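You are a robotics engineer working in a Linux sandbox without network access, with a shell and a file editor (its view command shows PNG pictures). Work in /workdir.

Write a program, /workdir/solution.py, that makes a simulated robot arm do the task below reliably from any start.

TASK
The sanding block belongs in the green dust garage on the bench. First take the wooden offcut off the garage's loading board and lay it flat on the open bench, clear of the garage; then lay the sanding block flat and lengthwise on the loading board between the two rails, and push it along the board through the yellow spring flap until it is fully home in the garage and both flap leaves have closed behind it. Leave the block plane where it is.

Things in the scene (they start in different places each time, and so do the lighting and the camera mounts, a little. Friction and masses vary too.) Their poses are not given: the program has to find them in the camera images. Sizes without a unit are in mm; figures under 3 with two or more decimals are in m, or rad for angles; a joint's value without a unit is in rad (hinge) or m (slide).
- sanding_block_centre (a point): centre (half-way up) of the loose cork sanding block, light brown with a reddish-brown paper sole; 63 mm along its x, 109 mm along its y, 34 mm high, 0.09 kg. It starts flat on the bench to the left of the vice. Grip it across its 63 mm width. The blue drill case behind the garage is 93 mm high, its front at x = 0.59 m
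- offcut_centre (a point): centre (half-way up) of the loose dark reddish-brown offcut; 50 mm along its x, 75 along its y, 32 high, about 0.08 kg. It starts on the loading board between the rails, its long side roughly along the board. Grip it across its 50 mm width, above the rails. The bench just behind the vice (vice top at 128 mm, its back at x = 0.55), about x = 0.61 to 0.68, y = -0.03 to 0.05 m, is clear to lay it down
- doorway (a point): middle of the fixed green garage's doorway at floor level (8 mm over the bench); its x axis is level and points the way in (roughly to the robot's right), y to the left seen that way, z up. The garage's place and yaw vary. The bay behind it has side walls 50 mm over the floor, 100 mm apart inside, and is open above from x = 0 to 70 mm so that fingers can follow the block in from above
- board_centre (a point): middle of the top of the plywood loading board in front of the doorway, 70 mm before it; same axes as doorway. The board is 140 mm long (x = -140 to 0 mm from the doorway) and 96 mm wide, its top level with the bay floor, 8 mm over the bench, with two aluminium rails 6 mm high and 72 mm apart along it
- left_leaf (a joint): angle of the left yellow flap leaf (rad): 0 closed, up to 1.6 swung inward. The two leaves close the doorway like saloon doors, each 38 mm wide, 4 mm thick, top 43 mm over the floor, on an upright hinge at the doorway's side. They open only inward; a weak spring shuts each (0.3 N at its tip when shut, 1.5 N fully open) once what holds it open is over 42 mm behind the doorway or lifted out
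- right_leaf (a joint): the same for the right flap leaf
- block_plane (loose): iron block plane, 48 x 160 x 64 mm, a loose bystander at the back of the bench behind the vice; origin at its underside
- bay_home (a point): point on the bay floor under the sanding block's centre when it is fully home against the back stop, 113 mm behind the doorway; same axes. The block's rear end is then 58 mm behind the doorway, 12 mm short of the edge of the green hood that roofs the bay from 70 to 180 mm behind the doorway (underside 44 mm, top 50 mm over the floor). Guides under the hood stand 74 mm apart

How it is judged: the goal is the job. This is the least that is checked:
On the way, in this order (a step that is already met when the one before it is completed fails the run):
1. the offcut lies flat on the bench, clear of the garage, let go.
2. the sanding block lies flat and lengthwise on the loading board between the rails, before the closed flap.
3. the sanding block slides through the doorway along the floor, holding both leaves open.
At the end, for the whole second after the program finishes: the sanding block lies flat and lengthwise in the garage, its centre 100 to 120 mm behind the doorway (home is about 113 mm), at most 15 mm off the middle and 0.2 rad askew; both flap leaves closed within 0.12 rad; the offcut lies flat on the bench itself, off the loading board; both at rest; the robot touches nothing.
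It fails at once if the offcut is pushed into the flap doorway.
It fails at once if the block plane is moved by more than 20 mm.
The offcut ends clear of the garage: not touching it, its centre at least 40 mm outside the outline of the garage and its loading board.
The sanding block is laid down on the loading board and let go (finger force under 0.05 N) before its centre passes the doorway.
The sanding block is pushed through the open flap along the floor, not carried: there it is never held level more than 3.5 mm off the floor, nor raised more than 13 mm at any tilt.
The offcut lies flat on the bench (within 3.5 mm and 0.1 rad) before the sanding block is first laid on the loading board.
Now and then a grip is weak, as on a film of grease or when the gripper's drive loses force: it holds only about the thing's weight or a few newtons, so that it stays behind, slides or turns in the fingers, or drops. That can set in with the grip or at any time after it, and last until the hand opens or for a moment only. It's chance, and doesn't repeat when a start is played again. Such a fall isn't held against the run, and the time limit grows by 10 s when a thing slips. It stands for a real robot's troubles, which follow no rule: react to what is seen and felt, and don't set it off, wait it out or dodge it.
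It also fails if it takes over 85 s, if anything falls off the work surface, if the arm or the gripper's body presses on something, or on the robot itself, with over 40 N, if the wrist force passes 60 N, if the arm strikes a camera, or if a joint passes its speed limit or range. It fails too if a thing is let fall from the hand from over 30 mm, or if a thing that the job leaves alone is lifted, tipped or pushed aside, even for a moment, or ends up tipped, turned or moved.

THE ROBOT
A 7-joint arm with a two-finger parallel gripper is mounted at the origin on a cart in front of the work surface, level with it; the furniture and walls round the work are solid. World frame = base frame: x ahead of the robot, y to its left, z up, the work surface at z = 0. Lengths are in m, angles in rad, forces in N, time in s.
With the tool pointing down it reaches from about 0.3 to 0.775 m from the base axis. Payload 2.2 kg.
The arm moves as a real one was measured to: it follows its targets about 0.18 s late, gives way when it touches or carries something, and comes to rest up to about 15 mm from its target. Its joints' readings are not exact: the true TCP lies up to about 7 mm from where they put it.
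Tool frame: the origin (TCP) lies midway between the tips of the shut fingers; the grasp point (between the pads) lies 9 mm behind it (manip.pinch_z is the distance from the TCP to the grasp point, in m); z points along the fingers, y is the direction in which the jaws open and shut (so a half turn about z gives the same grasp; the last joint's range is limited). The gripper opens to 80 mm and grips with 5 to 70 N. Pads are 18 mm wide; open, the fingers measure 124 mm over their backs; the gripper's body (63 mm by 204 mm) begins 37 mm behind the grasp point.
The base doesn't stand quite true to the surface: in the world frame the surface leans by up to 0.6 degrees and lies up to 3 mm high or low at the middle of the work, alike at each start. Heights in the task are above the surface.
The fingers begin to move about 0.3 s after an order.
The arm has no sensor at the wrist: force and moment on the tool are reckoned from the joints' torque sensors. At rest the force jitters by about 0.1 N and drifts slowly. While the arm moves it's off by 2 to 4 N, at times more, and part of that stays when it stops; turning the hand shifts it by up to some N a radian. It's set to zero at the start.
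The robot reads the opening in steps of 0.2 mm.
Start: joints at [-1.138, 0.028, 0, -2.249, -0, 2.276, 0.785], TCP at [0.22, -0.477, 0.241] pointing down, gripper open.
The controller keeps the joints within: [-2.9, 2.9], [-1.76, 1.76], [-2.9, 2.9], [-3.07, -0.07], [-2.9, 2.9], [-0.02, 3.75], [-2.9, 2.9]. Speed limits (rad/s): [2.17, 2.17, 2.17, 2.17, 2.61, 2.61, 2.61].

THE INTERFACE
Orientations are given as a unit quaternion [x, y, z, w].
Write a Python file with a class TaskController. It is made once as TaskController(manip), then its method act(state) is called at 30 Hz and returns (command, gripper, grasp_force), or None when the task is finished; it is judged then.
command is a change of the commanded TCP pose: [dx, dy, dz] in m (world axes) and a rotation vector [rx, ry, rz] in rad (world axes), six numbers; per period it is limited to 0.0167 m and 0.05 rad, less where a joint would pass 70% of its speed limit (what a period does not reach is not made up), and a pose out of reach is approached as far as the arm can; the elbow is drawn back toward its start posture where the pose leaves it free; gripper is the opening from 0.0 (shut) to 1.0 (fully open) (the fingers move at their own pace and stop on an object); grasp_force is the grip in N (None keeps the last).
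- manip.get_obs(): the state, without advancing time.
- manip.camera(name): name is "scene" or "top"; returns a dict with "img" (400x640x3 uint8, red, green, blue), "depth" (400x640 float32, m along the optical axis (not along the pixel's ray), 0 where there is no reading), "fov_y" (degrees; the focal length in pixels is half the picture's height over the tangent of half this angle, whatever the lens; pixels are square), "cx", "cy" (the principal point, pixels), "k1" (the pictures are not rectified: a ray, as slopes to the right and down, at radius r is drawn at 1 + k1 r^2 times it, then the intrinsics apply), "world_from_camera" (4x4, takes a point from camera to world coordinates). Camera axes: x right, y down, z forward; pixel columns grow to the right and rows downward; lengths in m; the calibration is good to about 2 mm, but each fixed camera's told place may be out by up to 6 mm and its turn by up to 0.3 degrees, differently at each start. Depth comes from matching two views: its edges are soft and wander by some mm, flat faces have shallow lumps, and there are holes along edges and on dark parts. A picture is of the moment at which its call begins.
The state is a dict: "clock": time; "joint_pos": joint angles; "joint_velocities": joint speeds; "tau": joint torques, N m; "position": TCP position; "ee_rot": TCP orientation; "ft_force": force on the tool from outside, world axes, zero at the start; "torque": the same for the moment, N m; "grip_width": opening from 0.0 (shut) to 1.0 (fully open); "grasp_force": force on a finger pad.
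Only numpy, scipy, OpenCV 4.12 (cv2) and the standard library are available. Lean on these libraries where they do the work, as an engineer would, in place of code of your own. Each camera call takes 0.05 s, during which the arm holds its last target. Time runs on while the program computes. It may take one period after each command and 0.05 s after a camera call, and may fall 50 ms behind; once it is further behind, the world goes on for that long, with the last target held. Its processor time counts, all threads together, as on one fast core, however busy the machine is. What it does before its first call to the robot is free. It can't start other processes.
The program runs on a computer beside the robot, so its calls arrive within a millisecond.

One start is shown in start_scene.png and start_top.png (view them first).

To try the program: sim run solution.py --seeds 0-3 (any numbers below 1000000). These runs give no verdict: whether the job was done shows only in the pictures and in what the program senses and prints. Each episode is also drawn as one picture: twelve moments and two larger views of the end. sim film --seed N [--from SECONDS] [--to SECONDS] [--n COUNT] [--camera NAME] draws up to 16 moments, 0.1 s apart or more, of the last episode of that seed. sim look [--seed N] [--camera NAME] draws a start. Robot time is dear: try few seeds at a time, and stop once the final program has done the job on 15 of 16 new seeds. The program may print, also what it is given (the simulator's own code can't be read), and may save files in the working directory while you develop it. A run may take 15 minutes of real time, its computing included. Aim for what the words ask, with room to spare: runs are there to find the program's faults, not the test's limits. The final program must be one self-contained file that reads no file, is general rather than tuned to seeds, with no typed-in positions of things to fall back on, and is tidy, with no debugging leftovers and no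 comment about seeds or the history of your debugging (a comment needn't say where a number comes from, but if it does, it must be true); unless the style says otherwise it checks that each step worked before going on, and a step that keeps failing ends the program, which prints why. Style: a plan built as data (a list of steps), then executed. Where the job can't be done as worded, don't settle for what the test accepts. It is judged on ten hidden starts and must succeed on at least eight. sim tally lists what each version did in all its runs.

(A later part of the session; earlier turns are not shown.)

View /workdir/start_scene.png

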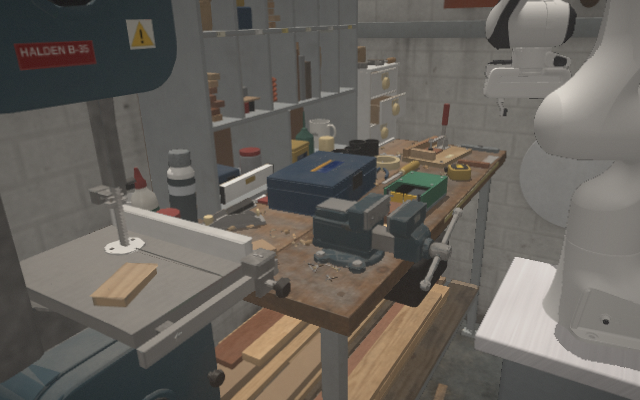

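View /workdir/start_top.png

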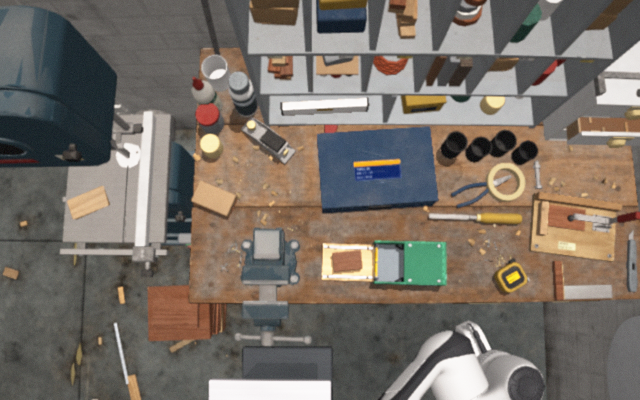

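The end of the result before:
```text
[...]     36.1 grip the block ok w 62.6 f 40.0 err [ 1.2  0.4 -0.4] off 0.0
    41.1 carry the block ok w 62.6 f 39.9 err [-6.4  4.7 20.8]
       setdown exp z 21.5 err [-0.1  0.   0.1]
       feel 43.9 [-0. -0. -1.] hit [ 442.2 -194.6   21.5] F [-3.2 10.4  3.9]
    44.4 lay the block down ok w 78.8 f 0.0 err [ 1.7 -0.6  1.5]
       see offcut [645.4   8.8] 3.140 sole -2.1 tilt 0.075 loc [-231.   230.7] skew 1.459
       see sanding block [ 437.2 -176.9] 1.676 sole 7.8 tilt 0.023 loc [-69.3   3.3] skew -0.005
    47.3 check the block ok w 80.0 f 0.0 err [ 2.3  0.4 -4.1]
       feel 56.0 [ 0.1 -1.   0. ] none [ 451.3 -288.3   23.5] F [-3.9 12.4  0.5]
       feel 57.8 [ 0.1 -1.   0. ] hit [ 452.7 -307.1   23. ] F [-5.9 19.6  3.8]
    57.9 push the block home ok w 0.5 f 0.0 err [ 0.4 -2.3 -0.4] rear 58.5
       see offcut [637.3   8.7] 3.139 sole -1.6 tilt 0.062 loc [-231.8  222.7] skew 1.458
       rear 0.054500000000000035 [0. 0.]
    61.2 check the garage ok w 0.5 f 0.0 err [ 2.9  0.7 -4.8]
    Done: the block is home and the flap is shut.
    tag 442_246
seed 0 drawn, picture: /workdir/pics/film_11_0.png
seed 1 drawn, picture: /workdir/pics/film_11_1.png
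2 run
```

View /workdir/pics/film_11_1.png

```bash
cd /workdir; cat > lg.py <<'E'
import sys,pickle,numpy as np
np.set_printoptions(precision=1,suppress=True,linewidth=220)
L,V=pickle.load(open(f'logs/{sys.argv[1]}.pk','rb')); a,b,k=float(sys.argv[2]),float(sys.argv[3]),int(sys.argv[4])
for r in L[(L[:,0]>a)&(L[:,0]<b)][::k]: print('%.2f'%r[0],r[1:4]*1e3,'%.2f'%r[4],(r[5:8]-r[1:4])*1e3,r[8:11]*1e3,'F',r[11:14],'w %.1f %.1f'%(r[14]*1e3,r[15]))
E
python3 lg.py 442_246 0 62 8
```

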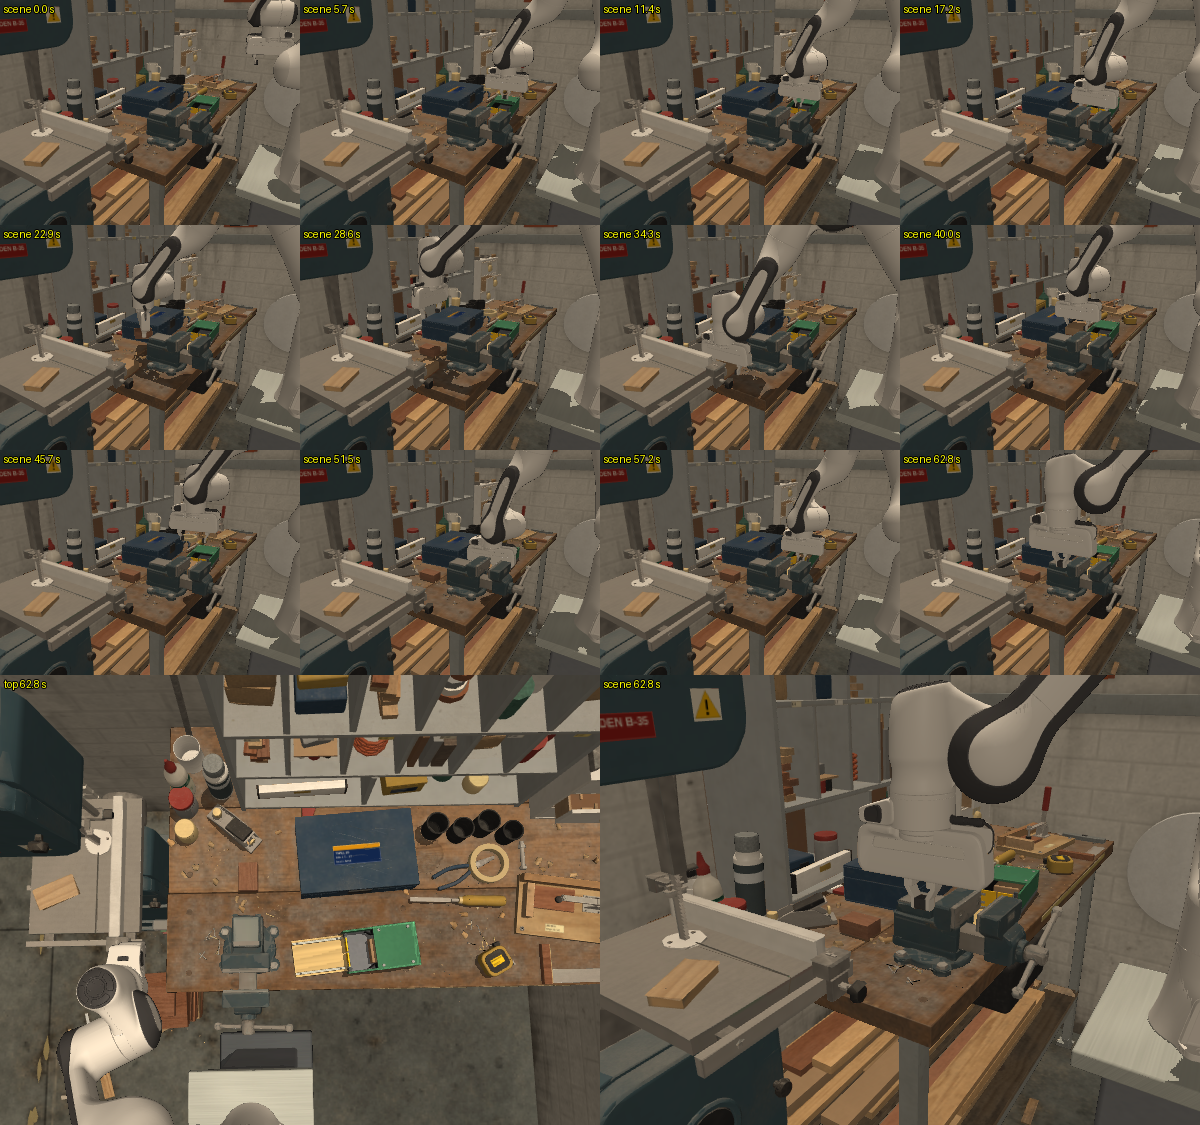

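```text
0.08 [ 220.3 -476.9  242.1] -1.14 [-0. -0.  0.] [-1.5 -0.7 -0. ] F [-0.  -0.1 -0. ] w 80.0 0.0
0.93 [ 222.1 -475.9  241.5] -1.12 [-1.7 -1.   0.5] [ -1.5  -0.7 -21.3] F [-0.2  0.3  0. ] w 80.0 0.0
1.19 [ 231.5 -470.6  238.6] -1.00 [-7.2 -4.5  3.5] [  -1.4   -0.9 -107.6] F [0.  1.6 1.1] w 74.0 0.0
1.46 [ 247.8 -461.4  233.6] -0.81 [-10.1  -6.5   6.2] [   2.8    0.9 -148.7] F [-0.7  1.8 -0.3] w 47.8 0.0
1.73 [ 269.3 -449.2  226.9] -0.54 [-15.   -8.3   4.4] [   6.6    2.5 -186.8] F [1.7 2.5 0.4] w 21.3 0.0
1.99 [ 294.7 -434.9  219. ] -0.24 [-16.4  -9.    5.5] [   0.8   -1.1 -212.8] F [1.9 3.9 1.9] w 0.5 0.0
2.26 [ 322.3 -419.3  210.4] 0.10 [-18.8  -9.8   6.3] [  -1.1   -0.  -228.6] F [ 3.   7.2 -0.8] w 0.5 0.0
2.52 [ 350.7 -403.2  201.6] 0.44 [-20.5  -8.5   4.2] [  -0.8    0.5 -235.2] F [1.3 7.3 0.2] w 0.5 0.0
2.79 [ 378.3 -387.6  193.1] 0.78 [-20.9  -7.    5.4] [  -2.6   -0.  -227.2] F [ 0.2 11.2 -1. ] w 0.5 0.0
3.06 [ 403.6 -373.3  185.2] 1.09 [-17.2  -9.5   6. ] [  -1.    -0.1 -205.7] F [-1.  10.6  1.7] w 0.5 0.0
3.33 [ 425.2 -361.1  178.5] 1.35 [-13.8  -8.    2.5] [   1.5    1.1 -169.5] F [-2.8 11.2  0.4] w 0.5 0.0
3.59 [ 441.4 -351.9  173.5] 1.55 [-10.4  -5.9   4. ] [  -0.3   -0.1 -120.5] F [-2.4 11.2 -0.6] w 0.5 0.0
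3.86 [ 450.8 -346.6  170.5] 1.66 [-5.6 -3.3  1.5] [  0.8   0.2 -61.3] F [-4.9 10.   1. ] w 0.5 0.0
4.12 [ 452.6 -345.6  164.2] 1.68 [1.1 0.3 5. ] [ 2.7 -1.3  2.4] F [-4.3 10.4 -1.4] w 0.5 0.0
4.39 [ 452.6 -345.6  114.9] 1.68 [ 1.8 -2.1 44.8] [-1.6 -2.8  8.4] F [-5.5 10.3  1.1] w 0.5 0.0
4.66 [ 452.6 -345.6   74.8] 1.68 [ 0.6 -2.5 18.7] [ 6.8  0.4 18.6] F [-5.1 10.7 -0.5] w 0.5 0.0
4.92 [ 452.6 -345.6   74.1] 1.68 [ 1.9 -0.8 -6.8] [-2.3 -4.1  8.4] F [-5.7  9.8 -1.3] w 0.5 0.0
5.19 [ 452.6 -345.6   74.1] 1.68 [ 2.7 -2.1  1.6] [-11.   -1.5   5.4] F [-3.9 11.5  1.3] w 0.5 0.0
5.46 [ 452.6 -345.6   72.5] 1.68 [-0.9 -1.6  1.3] [-5.   5.4 -1.5] F [-4.5 10.   1.7] w 0.5 0.0
5.72 [ 452.6 -345.6   65.8] 1.68 [-0.1  1.5  7.1] [ 0.6  4.8 -6.3] F [-5.4 10.2  1.3] w 0.5 0.0
5.99 [ 452.6 -345.6   59.1] 1.68 [-1.6  0.9  9.9] [  1.    5.6 -10.7] F [-7.3 10.5  1.5] w 0.5 0.0
6.26 [ 452.6 -345.6   52.5] 1.68 [-1.1  1.3  9.2] [ 0.8  0.7 -3.6] F [-6.3 11.7  0.7] w 0.5 0.0
6.53 [ 452.6 -345.6   62.1] 1.68 [-0.9  1.2 -2.4] [-0.8 -0.6 -0.9] F [-8.3 13.7 10.6] w 0.5 5.3
6.79 [ 451.9 -339.7   71.7] 1.68 [ 1.  -6.5 -9.3] [-2.2 -6.  -0.2] F [-4.  11.1 -0.7] w 0.5 0.0
7.06 [ 447.1 -296.    71.7] 1.68 [  9.9 -40.9   2.1] [-0.9 -4.1 12.3] F [-2.9  6.3  0.6] w 0.5 0.0
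7.33 [ 445.4 -281.    66.5] 1.68 [4.6 0.9 2.7] [10.   9.4 18.8] F [-4.7 11.3  0.5] w 0.5 0.0
7.59 [ 445.4 -281.    47.6] 1.68 [-6.8  3.4 19.6] [-6.6 -2.4 -9.2] F [-2.7 11.   0.6] w 0.5 0.0
7.86 [ 445.4 -281.    47.6] 1.68 [-8.9  0.6 -1.6] [ -1.5   2.5 -16.6] F [-4.6  9.5 -0. ] w 0.5 0.0
8.12 [ 445.4 -281.    47.6] 1.68 [ 4.5 -0.5 -2.9] [-5.6 -8.7 -5.3] F [-4.  11.   1.1] w 0.5 0.0
8.39 [ 445.8 -284.3   47.6] 1.68 [ 3.1  3.1 -2.9] [-1.2 -0.7  0.9] F [-4.8 10.3  0.8] w 0.5 0.0
8.66 [ 446.5 -290.9   47.6] 1.68 [-0.2  5.1 -0.2] [-1.1 -0.3 -0. ] F [-4.8 11.1  0.1] w 0.5 0.0
8.93 [ 447.3 -297.6   47.6] 1.68 [-2.8  6.2  1.7] [-1.  -0.1 -0.2] F [-5.1 11.2  0.7] w 0.5 0.0
9.19 [ 448.  -304.2   47.6] 1.68 [-1.7  8.2  4.4] [-1.5 -0.9  0.4] F [-4.  10.2  1.6] w 0.5 0.0
9.46 [ 448.7 -310.8   47.6] 1.68 [-1.8  9.   0.5] [-0.   0.6 -0.1] F [-3.8 10.5  0.2] w 0.5 0.0
9.72 [ 449.5 -317.5   47.6] 1.68 [-0.7  8.7 -1.1] [ 0.1  0.4 -0.1] F [-4.1 12.   1.6] w 0.5 0.0
9.99 [ 450.2 -324.1   47.6] 1.68 [-0.8  8.5  1.4] [-0.5 -0.1 -0.1] F [-5.9 10.1 -1.8] w 0.5 0.0
10.26 [ 450.9 -330.7   47.6] 1.68 [-1.7 11.7  0.6] [3.7 3.5 1.2] F [-4.3 13.1  1.9] w 0.5 1.5
10.53 [ 452.3 -314.7   47.6] 1.68 [-3.  -4.4  0.7] [6.1 4.6 1.3] F [-6.  16.6  4.6] w 0.5 3.4
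10.79 [ 466.3 -291.6   47.5] 1.68 [-10.5 -19.7  -1.4] [ 3.  -0.4 16.4] F [-4.1  9.   1.4] w 0.5 0.0
11.06 [ 466.7 -291.    47.5] 1.68 [ 6.6  6.7 -2. ] [ 2.7 -1.2 12.3] F [-2.9 12.7 -0.3] w 0.5 0.0
11.32 [ 466.7 -291.    47.5] 1.68 [-0.2 -4.1 -2.1] [ -4.5   3.6 -12.8] F [-3.9 11.   0.2] w 0.5 0.0
11.59 [ 468.3 -290.8   47.5] 1.68 [-1. -3. -2.] [ -2.2   2.  -11.5] F [-3.5 10.7  0.2] w 0.5 0.0
11.86 [ 474.9 -290.1   47.5] 1.68 [-4.6  0.4  0.1] [-0.9 -2.4 -3.9] F [-5.   8.3 -0.9] w 0.5 0.0
12.12 [ 481.6 -289.3   47.5] 1.68 [-10.    1.2   0.6] [-1.3 -3.1 -0.4] F [-4.4  8.5 -0.2] w 0.5 0.0
12.39 [ 488.2 -288.6   47.5] 1.68 [-12.4   0.1   3.2] [-4.  -7.2  3. ] F [-5.3  9.3 -0.1] w 0.5 0.0
12.66 [ 494.8 -287.9   47.5] 1.68 [-13.8  -1.    3.1] [-0.4 -1.8  6.4] F [-6.3 12.2  2.5] w 0.5 0.0
12.93 [ 501.4 -287.1   47.5] 1.68 [-15.2  -1.2  -1.4] [4.  2.4 8.6] F [-7.7 11.9  1.6] w 0.5 1.6
13.19 [ 465.5 -291.    47.1] 1.68 [19.9  1.2 -0.9] [5.6 7.5 3.3] F [-5.5 10.1  0.9] w 0.5 0.0
13.46 [ 423.5 -295.3   46.3] 1.68 [35.4 -0.9 -7.2] [ -1.1   5.5 -18.8] F [-2.1 12.1  0.8] w 0.5 0.0
13.72 [ 420.7 -295.6   46.3] 1.68 [-2.4 -2.8  0.6] [-4.5 -8.7 -5.2] F [-4.7 12.1 -1.9] w 0.5 0.0
13.99 [ 420.7 -295.6   46.3] 1.68 [-4.5  2.4  6.1] [-3.8 -9.3  1.3] F [-3.4 10.2 -0.9] w 0.5 0.3
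14.26 [ 419.8 -295.7   46.3] 1.68 [-3.8  3.7  3.9] [-0.7 -5.   3.3] F [-3.3 11.1  2. ] w 0.5 0.7
14.53 [ 413.2 -296.4   46.3] 1.68 [ 3.7  3.7 -0.3] [3.  0.3 3.1] F [-3.9 12.9  1.2] w 0.5 1.3
14.79 [ 406.6 -297.2   46.3] 1.68 [10.3  4.3 -0.3] [2.9 0.4 2.8] F [-1.8 15.7  1.6] w 0.5 2.2
15.06 [ 400.  -297.9   46.3] 1.68 [16.8  4.9 -0.3] [2.8 0.5 2.4] F [-0.  18.4  1.5] w 0.5 3.3
15.32 [ 426.  -295.1   57.5] 1.68 [ -8.7   1.1 -11.1] [ 1.5 -0.6  1.6] F [-4.6 11.7 -1.2] w 0.5 0.0
15.59 [ 450.  -292.8   87.5] 1.68 [-20.3 -13.7 -27.9] [-2.7  2.1 -1.5] F [-6.7  8.8 -2. ] w 0.5 0.0
15.86 [ 448.7 -270.3   88.1] 1.67 [ 11.3 -20.3   6.5] [-2.9 -1.1 20.9] F [-6.4 10.5  0.9] w 0.5 0.0
16.12 [ 440.6 -209.2   84. ] 1.65 [  7.9 -51.1   0.6] [ 9.1 15.7 13.9] F [-3.2  7.8 -0.1] w 9.7 0.0
16.39 [ 436.7 -180.    81.5] 1.64 [ 5.1 -3.3 -5.1] [8.7 2.2 7.7] F [-4.1 12.5 -1.4] w 35.9 0.0
16.66 [ 436.7 -180.    57.7] 1.64 [-3.9  4.8 31.2] [ -2.9 -10.4 -17. ] F [-4.7 11.4  2.6] w 62.3 0.0
16.93 [ 436.7 -180.    55.4] 1.64 [-11.6  -1.3  -1.1] [ -3.2   2.7 -19.6] F [-5.3 10.9 -0.4] w 79.8 0.0
17.19 [ 436.7 -180.    55.4] 1.64 [ 4.3  0.2 -7.3] [-3.5 -8.6 -1.2] F [-3.5 13.2 -1.5] w 80.0 0.0
17.46 [ 436.7 -180.    55.4] 1.64 [ 6.  -1.   1.2] [-2.3 -1.5  2.3] F [-3.4 10.7  0.2] w 80.0 0.0
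17.73 [ 436.7 -180.    55.4] 1.64 [ 1.5  0.4 -1. ] [1.1 7.5 2.7] F [-3.4 12.6 -0.2] w 80.0 0.0
17.99 [ 436.7 -180.    45.6] 1.64 [-0.1 -0.3  8.8] [0.3 6.1 2. ] F [-5.1 11.9  0.9] w 80.0 0.0
18.26 [ 436.7 -180.    25.9] 1.64 [-2.4  0.9 22.3] [-2.3 -3.7  1.9] F [-2.7  9.5  1.5] w 80.0 0.0
18.52 [ 436.7 -180.    20.4] 1.64 [-8.1  2.9 -1.4] [ 3.4  1.7 -0.6] F [-4.9 11.5  0.2] w 80.0 0.0
18.79 [ 436.7 -180.    20.4] 1.64 [ 2.5 -2.2  0. ] [ -3.2 -13.8   1.4] F [-3.6 10.2 -1.1] w 80.0 0.0
19.06 [ 436.7 -180.    20.4] 1.64 [ 1.8 -1.4 -0.5] [ 0.4 -1.1  3.5] F [-3.7  8.3 -0.5] w 80.0 0.0
19.32 [ 436.7 -180.    20.4] 1.64 [ 1.6 -0.7 -1. ] [-0.1  0.8  5.4] F [-3.6  8.7  0.2] w 80.0 0.0
19.59 [ 436.7 -180.    20.4] 1.64 [ 1.4 -1.3 -1. ] [-0.6  1.   4.4] F [-3.3  8.1 -0.1] w 80.0 0.0
19.86 [ 436.7 -180.    20.4] 1.64 [ 1.5 -0.9 -1. ] [-0.6  1.   5.4] F [-4.2  7.6 -0.5] w 80.0 0.0
20.12 [ 436.7 -180.    20.4] 1.64 [ 0.4 -0.5 -1.5] [0.9 2.6 2.7] F [-4.3  8.9 -0.6] w 67.7 0.0
20.39 [ 436.7 -180.    20.4] 1.64 [ 0.2 -0.1 -1.7] [1.5 3.  1.7] F [-4.3  9.1 -1.3] w 49.5 40.0
20.84 [ 436.7 -180.    42.2] 1.64 [  0.3  -0.2 -22. ] [0.4 1.1 1.1] F [-4.3  8.4 -2.6] w 49.5 40.0
21.11 [ 440.2 -180.2   52.6] 1.64 [-0.6 -1.8 -5. ] [-3.5 -2.3 -0.3] F [-4.5  9.8 -1.7] w 49.5 40.0
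21.38 [ 465.5 -174.3   60.2] 1.64 [-25.5  -4.5   3.9] [-3.4 -3.5  0.8] F [-5.  10.  -0.1] w 49.5 40.0
21.64 [ 503.4 -144.5   64.5] 1.64 [-36.4 -22.2  -0.4] [-1.9 -2.6  1.2] F [-6.1 10.  -0.3] w 49.5 40.0
21.91 [ 544.  -110.4   98.4] 1.64 [-23.3 -20.4 -27.8] [ 3.8 -1.7  1.3] F [-4.8 10.4 -2.3] w 49.5 40.0
22.18 [581.4 -83.2  97.8] 1.40 [-19.6 -14.2   2.3] [  4.1  -0.2 205.9] F [-4.2 11.2 -1.4] w 49.5 40.0
22.44 [598.7 -68.2  87. ] 1.06 [-12.5  -8.8  19.7] [  1.2  -0.5 249.6] F [-2.5  9.3  2.1] w 49.5 40.0
22.71 [612.7 -54.6  81.3] 0.72 [-11.5 -10.5  -9.2] [  3.4  15.1 219.7] F [ 0.3 11.3 -3.4] w 49.5 40.0
22.98 [625.2 -41.1  80.1] 0.42 [-1.8 -9.1  1.3] [ -5.4 -13.4 194.5] F [-0.   7.7 -1.1] w 49.5 40.0
23.24 [636.2 -27.2  73.9] 0.18 [-9.5 -8.9  9.7] [  2.   -0.2 149.1] F [ 1.7  7.7 -0.9] w 49.5 40.0
23.51 [646.2 -10.5  66.5] 0.03 [ -7.9 -12.7   3. ] [-0.8  1.3 88. ] F [ 2.4  6.6 -0.9] w 49.5 40.0
23.77 [651.3  -1.6  62.2] 0.00 [-0.7 -3.   1.2] [-3.  -0.2 -1.1] F [ 3.   6.7 -1. ] w 49.5 40.0
24.04 [651.3  -1.6  34.3] 0.00 [ 0.2  0.7 24.6] [ -3.    5.6 -13.9] F [ 3.4  5.6 -0.4] w 49.5 40.0
24.31 [651.3  -1.6  31.5] 0.00 [-2.4  0.2 -4.4] [ -0.1   7.8 -16.2] F [ 1.6  6.5 -2.2] w 49.5 40.0
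24.57 [651.3  -1.6  31.5] 0.00 [ 5.1  0.9 -5.3] [  2.3  -9.3 -11. ] F [ 3.5  7.  -1.1] w 49.5 40.0
24.84 [651.3  -1.6  31.5] 0.00 [ 6.  -0.2  2.8] [ 0.9 -6.6 -0.9] F [ 2.7  5.9 -0.5] w 49.5 40.0
25.11 [651.3  -1.6  31.5] 0.00 [ 0.9 -0.2 -1.3] [1.6 5.9 4.5] F [ 4.7  7.9 -0.5] w 49.5 40.0
25.38 [651.3  -1.6  29.9] 0.00 [ 0.5 -0.1  0.6] [1.7 5.8 8.3] F [ 3.3  7.9 -1.1] w 49.5 40.0
25.64 [651.3  -1.6  23.2] 0.00 [-0.5 -0.5  6.5] [1.8 0.8 7.9] F [ 3.6  6.8 -1.3] w 49.5 40.0
25.91 [651.3  -1.6  16.5] 0.00 [-2.4  0.5 10.7] [0.7 1.  1.9] F [ 3.1  8.4 -0.8] w 49.5 40.0
26.18 [651.3  -1.6   9.9] 0.00 [-3.1 -0.1 12.8] [-0.1  0.8  0.2] F [ 2.2  7.7 -1.4] w 49.5 40.0
26.44 [651.3  -1.6   3.2] 0.00 [-4.1 -0.1 12.5] [-0.2  1.3  0.2] F [ 2.5  5.9 -0.6] w 49.5 40.0
26.71 [651.3  -1.6  -3.5] 0.00 [-0.1  0.4 14.5] [-0.5 -2.3  0.3] F [2.4 7.1 1.9] w 49.5 40.0
26.98 [651.3  -1.6  10.7] 0.00 [ 2. -0. -0.] [-0.  -4.8 -0.1] F [1.  6.4 5.4] w 49.5 40.0
27.24 [651.3  -1.6  10.7] 0.00 [ 2.6 -0.3  0.5] [-0.5 -5.9 -0.1] F [3.1 5.8 0.3] w 50.7 0.0
27.51 [651.3  -1.6  10.7] 0.00 [1.8 0.  0.5] [ 0.1 -2.2 -0. ] F [ 2.6  5.7 -0.7] w 74.9 0.0
27.77 [651.3  -1.6  41.2] 0.00 [  1.8  -0.1 -28.8] [-0.1 -0.7 -0. ] F [ 3.   6.5 -0.3] w 80.0 0.0
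28.04 [651.3  -1.6 113.9] 0.00 [  7.7   0.3 -57.4] [ 1.6 -1.8  0.2] F [ 4.1  6.5 -3.3] w 80.0 0.0
28.31 [651.3  -1.6 167.1] 0.00 [  2.4   0.6 -15.5] [ 4.7 -3.4 -0. ] F [3.3 6.7 1.5] w 80.0 0.0
28.57 [642.    5.7 171. ] 0.05 [ 0.3 -7.5  3.7] [  0.    5.7 -50.5] F [3.  6.1 0.8] w 80.0 0.0
28.84 [605.9  34.1 174.8] 0.25 [ 30.3 -21.3 -13.1] [  -6.    12.4 -178.4] F [ 2.8  7.3 -2.1] w 80.0 0.0
29.11 [552.3  76.4 180.6] 0.55 [ 47.  -26.3  -4.5] [   4.5    4.7 -220. ] F [ 5.1  8.4 -2.4] w 80.0 0.0
29.38 [491.5 124.2 187. ] 0.89 [ 38.3 -30.3   0.5] [  -0.3    1.5 -231.6] F [1.9 9.1 1. ] w 80.0 0.0
29.64 [434.  169.6 193.2] 1.21 [ 35.3 -29.   -8.9] [ -11.5    1.  -206.7] F [0.4 9.6 0.7] w 80.0 0.0
29.91 [390.1 204.1 197.9] 1.46 [ 27.  -21.3  -0.4] [  -5.4   -9.1 -147.3] F [-2.1 10.7 -0.1] w 80.0 0.0
30.18 [370.3 219.8 200. ] 1.57 [ 5.3 -9.3 -0.1] [ -2.6  -6.2 -49.1] F [-2.8 11.4 -0.1] w 80.0 0.0
30.59 [370. 220. 200.] 1.57 [-2.3 -3.1 -0.9] [-1.3 -2.9 10. ] F [-2.7 12.1 -0.3] w 80.0 0.0
31.25 [398.8 209.1 195.6] 1.57 [-30.6   7.7   4. ] [ 1.2 -2.7  4.4] F [-4.1 10.5 -0.7] w 80.0 0.0
31.52 [473.4 181.  184.2] 1.59 [-66.1  23.3  19.8] [ 19.5 -12.2 -15.6] F [-7.7 12.8 -0.7] w 80.0 0.0
31.78 [544.8 154.  173.3] 1.59 [-42.5  14.7   7.1] [  4.6  -5.1 -13.3] F [-3.8 10.6  0.9] w 80.0 0.0
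32.05 [566.6 145.8 167.2] 1.60 [-0.9  1.2 -9.9] [-3.4 13.1 -1.1] F [-3.1 11.2 -0. ] w 80.0 0.0
32.32 [566.6 145.8 117.7] 1.60 [ 8.1  2.1 45.9] [-1.6  5.7  4.2] F [-3.9 11.1  2.2] w 80.0 0.0
32.58 [566.6 145.8  59.5] 1.60 [-2.2  0.1 42.3] [1.  5.7 4.4] F [-5.  11.1  0.9] w 80.0 0.0
32.85 [566.6 145.8  49. ] 1.60 [ -4.9  -1.5 -14.5] [2.6 0.3 4.9] F [-2.3 10.1  0. ] w 80.0 0.0
33.12 [566.6 145.8  49. ] 1.60 [5.9 1.5 4. ] [ 3.1 -9.   6.5] F [-4.1  9.6 -1.6] w 80.0 0.0
33.38 [566.6 145.8  49. ] 1.60 [1.6 0.5 3.1] [-2.2  3.9  7.6] F [-3.6  9.   0.4] w 80.0 0.0
33.65 [566.6 145.8  43.7] 1.60 [-0.5 -1.4  5.3] [-4.1  6.9  5.7] F [-5.1 10.1  0.1] w 80.0 0.0
33.92 [566.6 145.8  24. ] 1.60 [-0.4 -0.1 17.7] [-1.8 -0.7  2.8] F [-5.4 10.7  1.7] w 80.0 0.0
34.18 [566.6 145.8  12. ] 1.60 [-5.4 -1.1  2.9] [-1.5  1.8  1.2] F [-4.2 10.9  0.6] w 80.0 0.1
34.45 [566.6 145.8  12. ] 1.60 [-0.4  0.2 -2.2] [ 0.8 -6.4  0.9] F [-4.5  9.7  0.8] w 80.0 0.0
34.72 [566.6 145.8  12. ] 1.60 [2.5 0.8 0.1] [ 0.6 -6.3  0.7] F [-4.6 10.4 -0.7] w 80.0 0.0
34.98 [566.6 145.8  12. ] 1.60 [ 1.2  0.4 -0.4] [-0.9 -0.6  0.6] F [-2.8 10.5 -0.5] w 80.0 0.0
35.25 [566.6 145.8  12. ] 1.60 [ 1.2  0.4 -0.4] [-0.9 -0.7  0.6] F [-3.  10.9 -0. ] w 80.0 0.0
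35.52 [566.6 145.8  12. ] 1.60 [ 1.2  0.4 -0.4] [-0.9 -0.6  0.6] F [-3.4 10.6 -0.3] w 80.0 0.0
35.78 [566.6 145.8  12. ] 1.60 [ 1.2  0.4 -0.4] [-0.9 -0.6  0.6] F [-3.4 10.6  0.1] w 76.6 0.0
36.05 [566.6 145.8  12. ] 1.60 [ 1.2  0.4 -0.4] [-1.  -0.6  0.6] F [-3.6 10.8  1.1] w 62.6 40.0
36.52 [566.6 145.8  53.9] 1.60 [  1.1   0.3 -40.9] [-1.4  1.   0.6] F [-3.9  9.9 -3.9] w 62.6 39.9
36.78 [566.6 145.8 148.3] 1.60 [  7.5   1.4 -76.2] [-3.5  0.8  0.3] F [-2.2 10.3 -4.4] w 62.6 39.9
37.05 [566.6 145.8 248.6] 1.60 [  1.   -0.9 -48.4] [-2.9 -6.1 -3.8] F [-4.3 10.1  2.1] w 62.6 39.9
37.32 [566.6 145.8 308. ] 1.60 [-14.1  -4.6 -36.1] [-3.2 -0.2 -6.7] F [-5.3 10.2 -0.6] w 62.6 39.9
37.58 [570.2 139.9 311. ] 1.60 [-6.1  4.5  4. ] [-0.5 -3.6 -8.3] F [-5.2 11.   0.3] w 62.6 39.9
37.85 [577.3 130.  288. ] 1.60 [-9.1  9.5 19.8] [-4.3 11.8 -9.5] F [-5.9 12.5 -1.3] w 62.6 39.9
38.12 [587.1 118.4 243.5] 1.60 [-2.2  6.5 31.6] [-1.4  6.1 -2.7] F [-3.1 11.   0.8] w 62.6 39.9
38.38 [600.3 103.5 185.5] 1.60 [-7.3 12.9 40.6] [0.4 2.7 2. ] F [-3.1  8.7 -0.1] w 62.6 39.9
38.65 [614.3  85.2 117.9] 1.60 [-11.9  11.5  45.8] [ 1.2  1.1 -0.3] F [-2.1 12.   1.8] w 62.6 39.9
38.92 [626.1  36.9  80.4] 1.60 [-14.3  39.9  14.1] [0.7 2.  0.5] F [-3.6 10.7 -0.6] w 62.6 39.9
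39.18 [617.2 -33.2 104.6] 1.60 [ 15.1  49.1 -34.9] [-3.5 -4.5 -2. ] F [-3.7 11.8 -1. ] w 62.6 39.9
39.45 [576.1 -81.3 144.5] 1.61 [ 49.2  14.2 -24.2] [ -0.4  -4.7 -16.6] F [-4.   8.8 -0.4] w 62.6 39.9
39.72 [ 529.4 -121.3  121.9] 1.64 [30.8 37.7 37.5] [  8.   11.  -13.2] F [-3.9 14.4  2.4] w 62.6 39.9
39.98 [ 497.4 -150.5   80.9] 1.66 [ 7.4 13.5 24.2] [  2.8   4.3 -18.4] F [-5.4  9.7 -1.4] w 62.6 39.9
40.25 [ 466.8 -177.9   74.7] 1.68 [22.1 21.3 -9.5] [-0.8  5.5 -5.2] F [-3.8 12.1 -2.1] w 62.6 39.9
40.52 [ 445.  -191.5   78.3] 1.68 [18.9  4.  -4.7] [ 2.8 -0.8 -2.6] F [-2.9 11.2 -1.8] w 62.6 39.9
40.78 [ 440.7 -193.8   72.5] 1.68 [-3.7 -0.  11.4] [ 6.8 -3.5 -2.4] F [-4.  11.7 -2. ] w 62.6 39.9
41.05 [ 440.7 -193.8   42.2] 1.68 [-5.2  5.  29.2] [ 2.2 -9.1  6.5] F [-3.5 11.7  1.3] w 62.6 39.9
41.32 [ 440.7 -193.8   41.5] 1.68 [-6.   2.5 -7.6] [-2.5  6.6  7. ] F [-5.6 12.2 -1.7] w 62.6 39.9
41.58 [ 440.7 -193.8   41.5] 1.68 [ 6.4 -3.3 -5. ] [-7.7 -9.6  5.3] F [-4.6 10.3 -0.9] w 62.6 39.9
41.85 [ 440.7 -193.8   41.5] 1.68 [ 5.3 -2.6  1.1] [ 0.5 -1.5  3.2] F [-4.1  8.8 -0.5] w 62.6 39.9
42.12 [ 440.7 -193.8   41.5] 1.68 [-0.5  0.4 -1.9] [5.7 8.6 3.5] F [-2.9  9.8 -0.1] w 62.6 39.9
42.38 [ 440.7 -193.8   39. ] 1.68 [ 0.4 -0.2  3.5] [2.6 1.  1.7] F [-3.7 11.6 -0.2] w 62.6 39.9
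42.65 [ 440.7 -193.8   32.3] 1.68 [-1.   0.8  9.3] [ 1.7 -1.1 -1.2] F [-5.1 11.5 -0.7] w 62.6 39.9
42.92 [ 440.7 -193.8   25.7] 1.68 [-1.8  1.1 14.6] [ 1.2 -2.5 -1.9] F [-5.8 10.6 -1.6] w 62.6 39.9
43.18 [ 440.7 -193.8   19. ] 1.68 [-3.2  1.5 15.5] [ 1.  -0.5 -1.6] F [-4.1 12.4  0.4] w 62.6 39.9
43.45 [ 440.7 -193.8   12.3] 1.68 [-2.9  1.5 15.9] [-0.3 -0.1  0.1] F [-3.5 11.5 -1. ] w 62.6 39.9
43.72 [ 440.7 -193.8    5.7] 1.68 [ 0.2 -0.3 16.4] [-0.3  0.1 -0.2] F [-3.4  9.5 -1.7] w 62.6 39.9
43.98 [ 440.7 -193.8   21.5] 1.68 [ 1.6 -0.9  0.1] [-2.1 -3.6 -0.6] F [-3.9  9.7  2.6] w 62.6 39.9
44.25 [ 440.7 -193.8   21.5] 1.68 [ 2.2 -0.6  1.1] [-2.2 -4.6  0.6] F [-3.9 10.1  0. ] w 66.0 0.0
44.52 [ 440.7 -193.8   32.5] 1.68 [ 1.5 -0.8 -9.3] [-0.4 -1.1 -0. ] F [-3.9 10.3 -0.6] w 79.8 0.0
44.78 [ 440.7 -193.8   95.8] 1.68 [  3.9  -1.  -56.3] [3.1 3.2 0.7] F [-4.6 12.2 -2.1] w 80.0 0.0
45.05 [ 440.7 -193.8  159. ] 1.68 [ 10.5  -2.4 -32.8] [ 5.4 -3.6  1.5] F [-2.4 10.9 -1.6] w 80.0 0.0
45.32 [ 439.3 -185.6  170.6] 1.68 [-5.9 -5.9 12.2] [-1.6 -8.8  0.8] F [-1.8 10.3  1.5] w 80.0 0.0
45.58 [ 429.7 -129.1  174.7] 1.66 [  0.9 -47.2  -9.2] [ 5.8 15.   9. ] F [-5.5  6.2 -0.4] w 80.0 0.0
45.85 [414.1 -38.1 181.3] 1.64 [ 24.  -62.3 -12. ] [-0.3 10.7 29.1] F [-5.1  9.2  0.1] w 80.0 0.0
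46.12 [396.6  64.4 188.7] 1.61 [ 10.7 -62.3   0.1] [-9.2 -6.1 27.5] F [-2.3  9.   1.5] w 80.0 0.0
46.38 [381.1 155.3 195.3] 1.59 [  0.9 -62.3  -3.5] [ -6.6 -11.   14.1] F [-5.9  9.2  0.1] w 80.0 0.0
46.65 [371.4 211.9 199.4] 1.57 [ -0.4 -35.1  -0.1] [ -5.6 -16.8   7.9] F [-2.5 11.4  0.3] w 80.0 0.0
46.92 [370. 220. 200.] 1.57 [-0.1  2.5  0.2] [10.9  5.5 -8.4] F [-3.  12.1  0.4] w 80.0 0.0
47.75 [371.8 210.1 199.1] 1.57 [-1.1 13.4 -2.9] [ 6.3 13.9 -4.5] F [-2.8  9.2  0.5] w 80.0 0.0
48.02 [384.  143.9 193.2] 1.60 [-3.3 58.1  5.2] [ -0.5   5.6 -42.4] F [-3.  14.3  2.6] w 76.6 0.0
48.28 [402.3  45.1 184.4] 1.63 [-9.4 65.5  7.2] [ -4.3   7.4 -37.8] F [-3.2 12.2 -1.1] w 51.2 0.0
48.55 [420.2 -51.6 175.8] 1.66 [-16.9  58.5   9.1] [  2.2 -10.1 -24.6] F [-5.9 10.  -1.3] w 24.7 0.0
48.82 [ 431.2 -111.2  170.5] 1.68 [-16.   38.1   6.8] [  3.8 -13.1  -8.4] F [-4.9 10.7 -0.9] w 1.2 0.0
49.08 [ 432.2 -116.9  154.9] 1.68 [ 3.8 -5.9 10.2] [-7.5  4.   5.8] F [-4.5  9.5  0.4] w 0.5 0.0
49.35 [ 432.2 -116.9   98.7] 1.68 [ 5.8 -0.8 47.5] [-8.1  5.2 14.2] F [-4.2  9.2  1.5] w 0.5 0.0
49.62 [ 432.2 -116.9   64.4] 1.68 [-2.4  2.7 15.6] [1.3 1.9 1.1] F [-5.6  9.   1.1] w 0.5 0.0
49.88 [ 432.2 -116.9   64.4] 1.68 [ -3.8  -2.2 -15.1] [-5.3  7.6  0.8] F [-5.2 10.7 -1. ] w 0.5 0.0
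50.15 [ 432.2 -116.9   64.4] 1.68 [ 8.2 -0.7  5.3] [  0.1 -11.3   4.9] F [-4.4 11.   1.8] w 0.5 0.0
50.42 [ 432.2 -116.9   64.4] 1.68 [-0.6 -0.5  2.4] [ 6.6  6.6 -0.6] F [-3.6  9.7  1.5] w 0.5 0.0
50.68 [ 432.2 -116.9   64.4] 1.68 [-1.   1.1  1.6] [5.1 0.3 2.5] F [-4.6  9.4  1.3] w 0.5 0.0
50.95 [ 432.2 -116.9   61.4] 1.68 [-0.9  0.5  3.6] [ 4.2 -1.1  1.5] F [-3.2  9.9  1.7] w 0.5 0.0
51.22 [ 432.2 -116.9   43.9] 1.68 [-1.7 -0.1 15.2] [ 0.5 -1.7  3.8] F [-4.3 10.4  0.6] w 0.5 0.0
51.48 [ 432.2 -116.9   26.4] 1.68 [-4.8  0.9 11.2] [-3.3  1.4  4.6] F [-4.6 11.5  0.3] w 0.5 0.0
51.75 [ 432.2 -116.9   23.4] 1.68 [-0.  -0.3 -2.8] [-2.4  3.   2.5] F [-4.2 11.2  0.6] w 0.5 0.0
52.02 [ 432.2 -116.9   23.4] 1.68 [ 2.5 -1.  -3.2] [-0.2 -0.2 -0.5] F [-4.5 11.1 -0. ] w 0.5 0.0
52.28 [ 432.2 -116.9   23.4] 1.68 [ 3.  -0.4 -2.8] [ 0.4 -1.4 -1.3] F [-4.6  9.7  0.2] w 0.5 0.0
52.55 [ 432.2 -116.9   23.4] 1.68 [ 4.4 -1.2 -0.4] [-0.6 -6.4 -2.5] F [-3.9 11.   0.6] w 0.5 0.0
52.82 [ 432.4 -118.9   23.4] 1.68 [ 0.5  1.9 -0.8] [-0.  -1.7 -0.1] F [-4.   9.9 -0.2] w 0.5 0.0
53.08 [ 434.2 -134.8   23.4] 1.68 [-2.9 13.9  0.4] [-0.6 -0.9 -6. ] F [-4.  11.2  0.6] w 0.5 0.0
53.35 [ 436.  -150.7   23.4] 1.68 [-7.1 16.9  1.5] [ -2.2   0.1 -17.9] F [-4.1 11.8  1.4] w 0.5 0.1
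53.62 [ 437.7 -166.6   23.4] 1.68 [-4.9 26.7  4.1] [ 5.4  4.4 -1.8] F [-6.7 15.9 -0.4] w 0.5 2.8
53.88 [ 439.5 -182.5   23.4] 1.68 [-4.3 34.2  2.2] [ 4.4  3.2 -0.2] F [-9.8 16.   3.9] w 0.5 3.2
54.15 [ 441.2 -198.4   23.4] 1.68 [-3.3 29.3  1.7] [-1.4 -5.1 -2.5] F [-5.6 14.2  1.4] w 0.5 1.0
54.42 [ 443.  -214.3   23.4] 1.68 [-1.1 24.3 -1.3] [-3.4 -4.7 -0.3] F [-4.6 11.6  1.2] w 0.5 0.5
54.68 [ 444.8 -230.2   23.4] 1.68 [-2.  23.1 -0.8] [-0.7  0.4  0.2] F [-2.3 11.9 -2.1] w 0.5 0.3
54.95 [ 446.5 -246.1   23.4] 1.68 [-2.8 22.9  0.2] [-0.7 -0.1  0.1] F [-4.2 14.2 -1.2] w 0.5 0.3
55.22 [ 448.3 -262.    23.4] 1.68 [-2.5 23.2 -0. ] [-0.3  0.4  0.1] F [-5.4 13.   0.2] w 0.5 0.3
55.48 [ 450.1 -277.9   23.4] 1.68 [-2.6 23.1 -0.2] [-0.2  0.4 -0.1] F [-4.3 13.3 -0.8] w 0.5 0.3
55.75 [ 451.8 -293.8   23.4] 1.68 [-2.6 23.2  0.2] [-0.2  0.2  0. ] F [-6.  12.3  0.9] w 0.5 0.3
56.02 [ 453.6 -309.7   23.4] 1.68 [-2.6 23.3 -0. ] [-0.2  0.3  0.1] F [-3.3 11.9  0.7] w 0.5 0.6
56.28 [ 451.9 -294.9   23.4] 1.68 [0.6 3.  0.3] [0.3 0.6 2.8] F [-5.6  9.8  2.7] w 0.5 2.2
56.55 [ 452.7 -301.5   23.4] 1.68 [-0.3  9.3  0.3] [0.3 0.6 2.1] F [-4.  11.3  2. ] w 0.5 1.7
56.82 [ 453.4 -308.2   23.4] 1.68 [-1.5 15.2  0.3] [0.2 0.6 0.6] F [-3.8 13.5  1. ] w 0.5 1.1
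57.08 [ 454.1 -314.8   23.4] 1.68 [-2.4 17.8  0.1] [-0.9 -1.  -2.7] F [-4.4 14.2  0.9] w 0.5 1.1
57.35 [ 454.9 -321.4   23.4] 1.68 [-2.1 15.9 -0.3] [-2.1 -1.4 -1.5] F [-2.6 12.6  0.5] w 0.5 0.1
57.62 [ 455.6 -328.    23.4] 1.68 [-3.  21.  -0.4] [4.8 6.1 2. ] F [-5.9 18.6  3.7] w 0.5 2.8
57.88 [ 453.  -304.1   24.1] 1.68 [ 0.4 -2.3 -1.1] [6.  4.7 3.3] F [-4.6 13.5  1.3] w 0.5 0.0
58.15 [ 453.  -304.1   69.8] 1.68 [  4.8   0.2 -44.8] [ 0.6 -4.4 11.6] F [-4.7 10.2 -1.4] w 0.5 0.0
58.42 [ 453.  -304.1  139.9] 1.68 [  8.2  -3.8 -55.2] [ 0.6 -5.5  9.3] F [-3.8  8.9 -2.4] w 0.5 0.0
58.68 [ 452.9 -303.6  170. ] 1.68 [-1.7  0.7  8.4] [-2.8 -8.6  0.6] F [-3.5  9.1  1.9] w 0.5 0.0
58.95 [ 447.9 -272.2  171.8] 1.67 [ -6.7 -22.5  -3.3] [ 8.  13.5  3.5] F [-4.8 10.5 -0.8] w 0.5 0.0
59.22 [ 436.7 -201.7  175.9] 1.66 [ 16.9 -56.7 -14.6] [ 7.1 11.  13.1] F [-4.5  7.6 -2.1] w 0.5 0.0
59.48 [ 421.8 -106.9  181.3] 1.64 [ 18.2 -60.2   1.4] [ 0.7  6.  22.6] F [-4.4  9.7  1.1] w 0.5 0.0
59.75 [405.3  -2.9 187.2] 1.62 [  3.7 -68.4  -3.3] [-16.6   3.6  22.8] F [-5.1  9.4 -1.4] w 0.5 0.0
60.02 [389.7  95.6 192.9] 1.60 [ 10.8 -62.5  -5.7] [ -1.1 -10.6  14.8] F [-4.4  8.5 -0.2] w 0.5 0.0
60.28 [377.3 173.6 197.3] 1.58 [  1.7 -48.7  -3.2] [-5.4 -8.7 10.6] F [-3.4 10.  -1.3] w 0.5 0.0
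60.55 [370.6 216.2 199.8] 1.57 [ -2.4 -28.    4. ] [ -4.4 -19.2  -0.7] F [-4.  10.   1.1] w 0.5 0.0
60.82 [370. 220. 200.] 1.57 [-1.1  3.8  0.4] [13.7  6.9 -9.3] F [-4.4 10.9 -1.5] w 0.5 0.0
```

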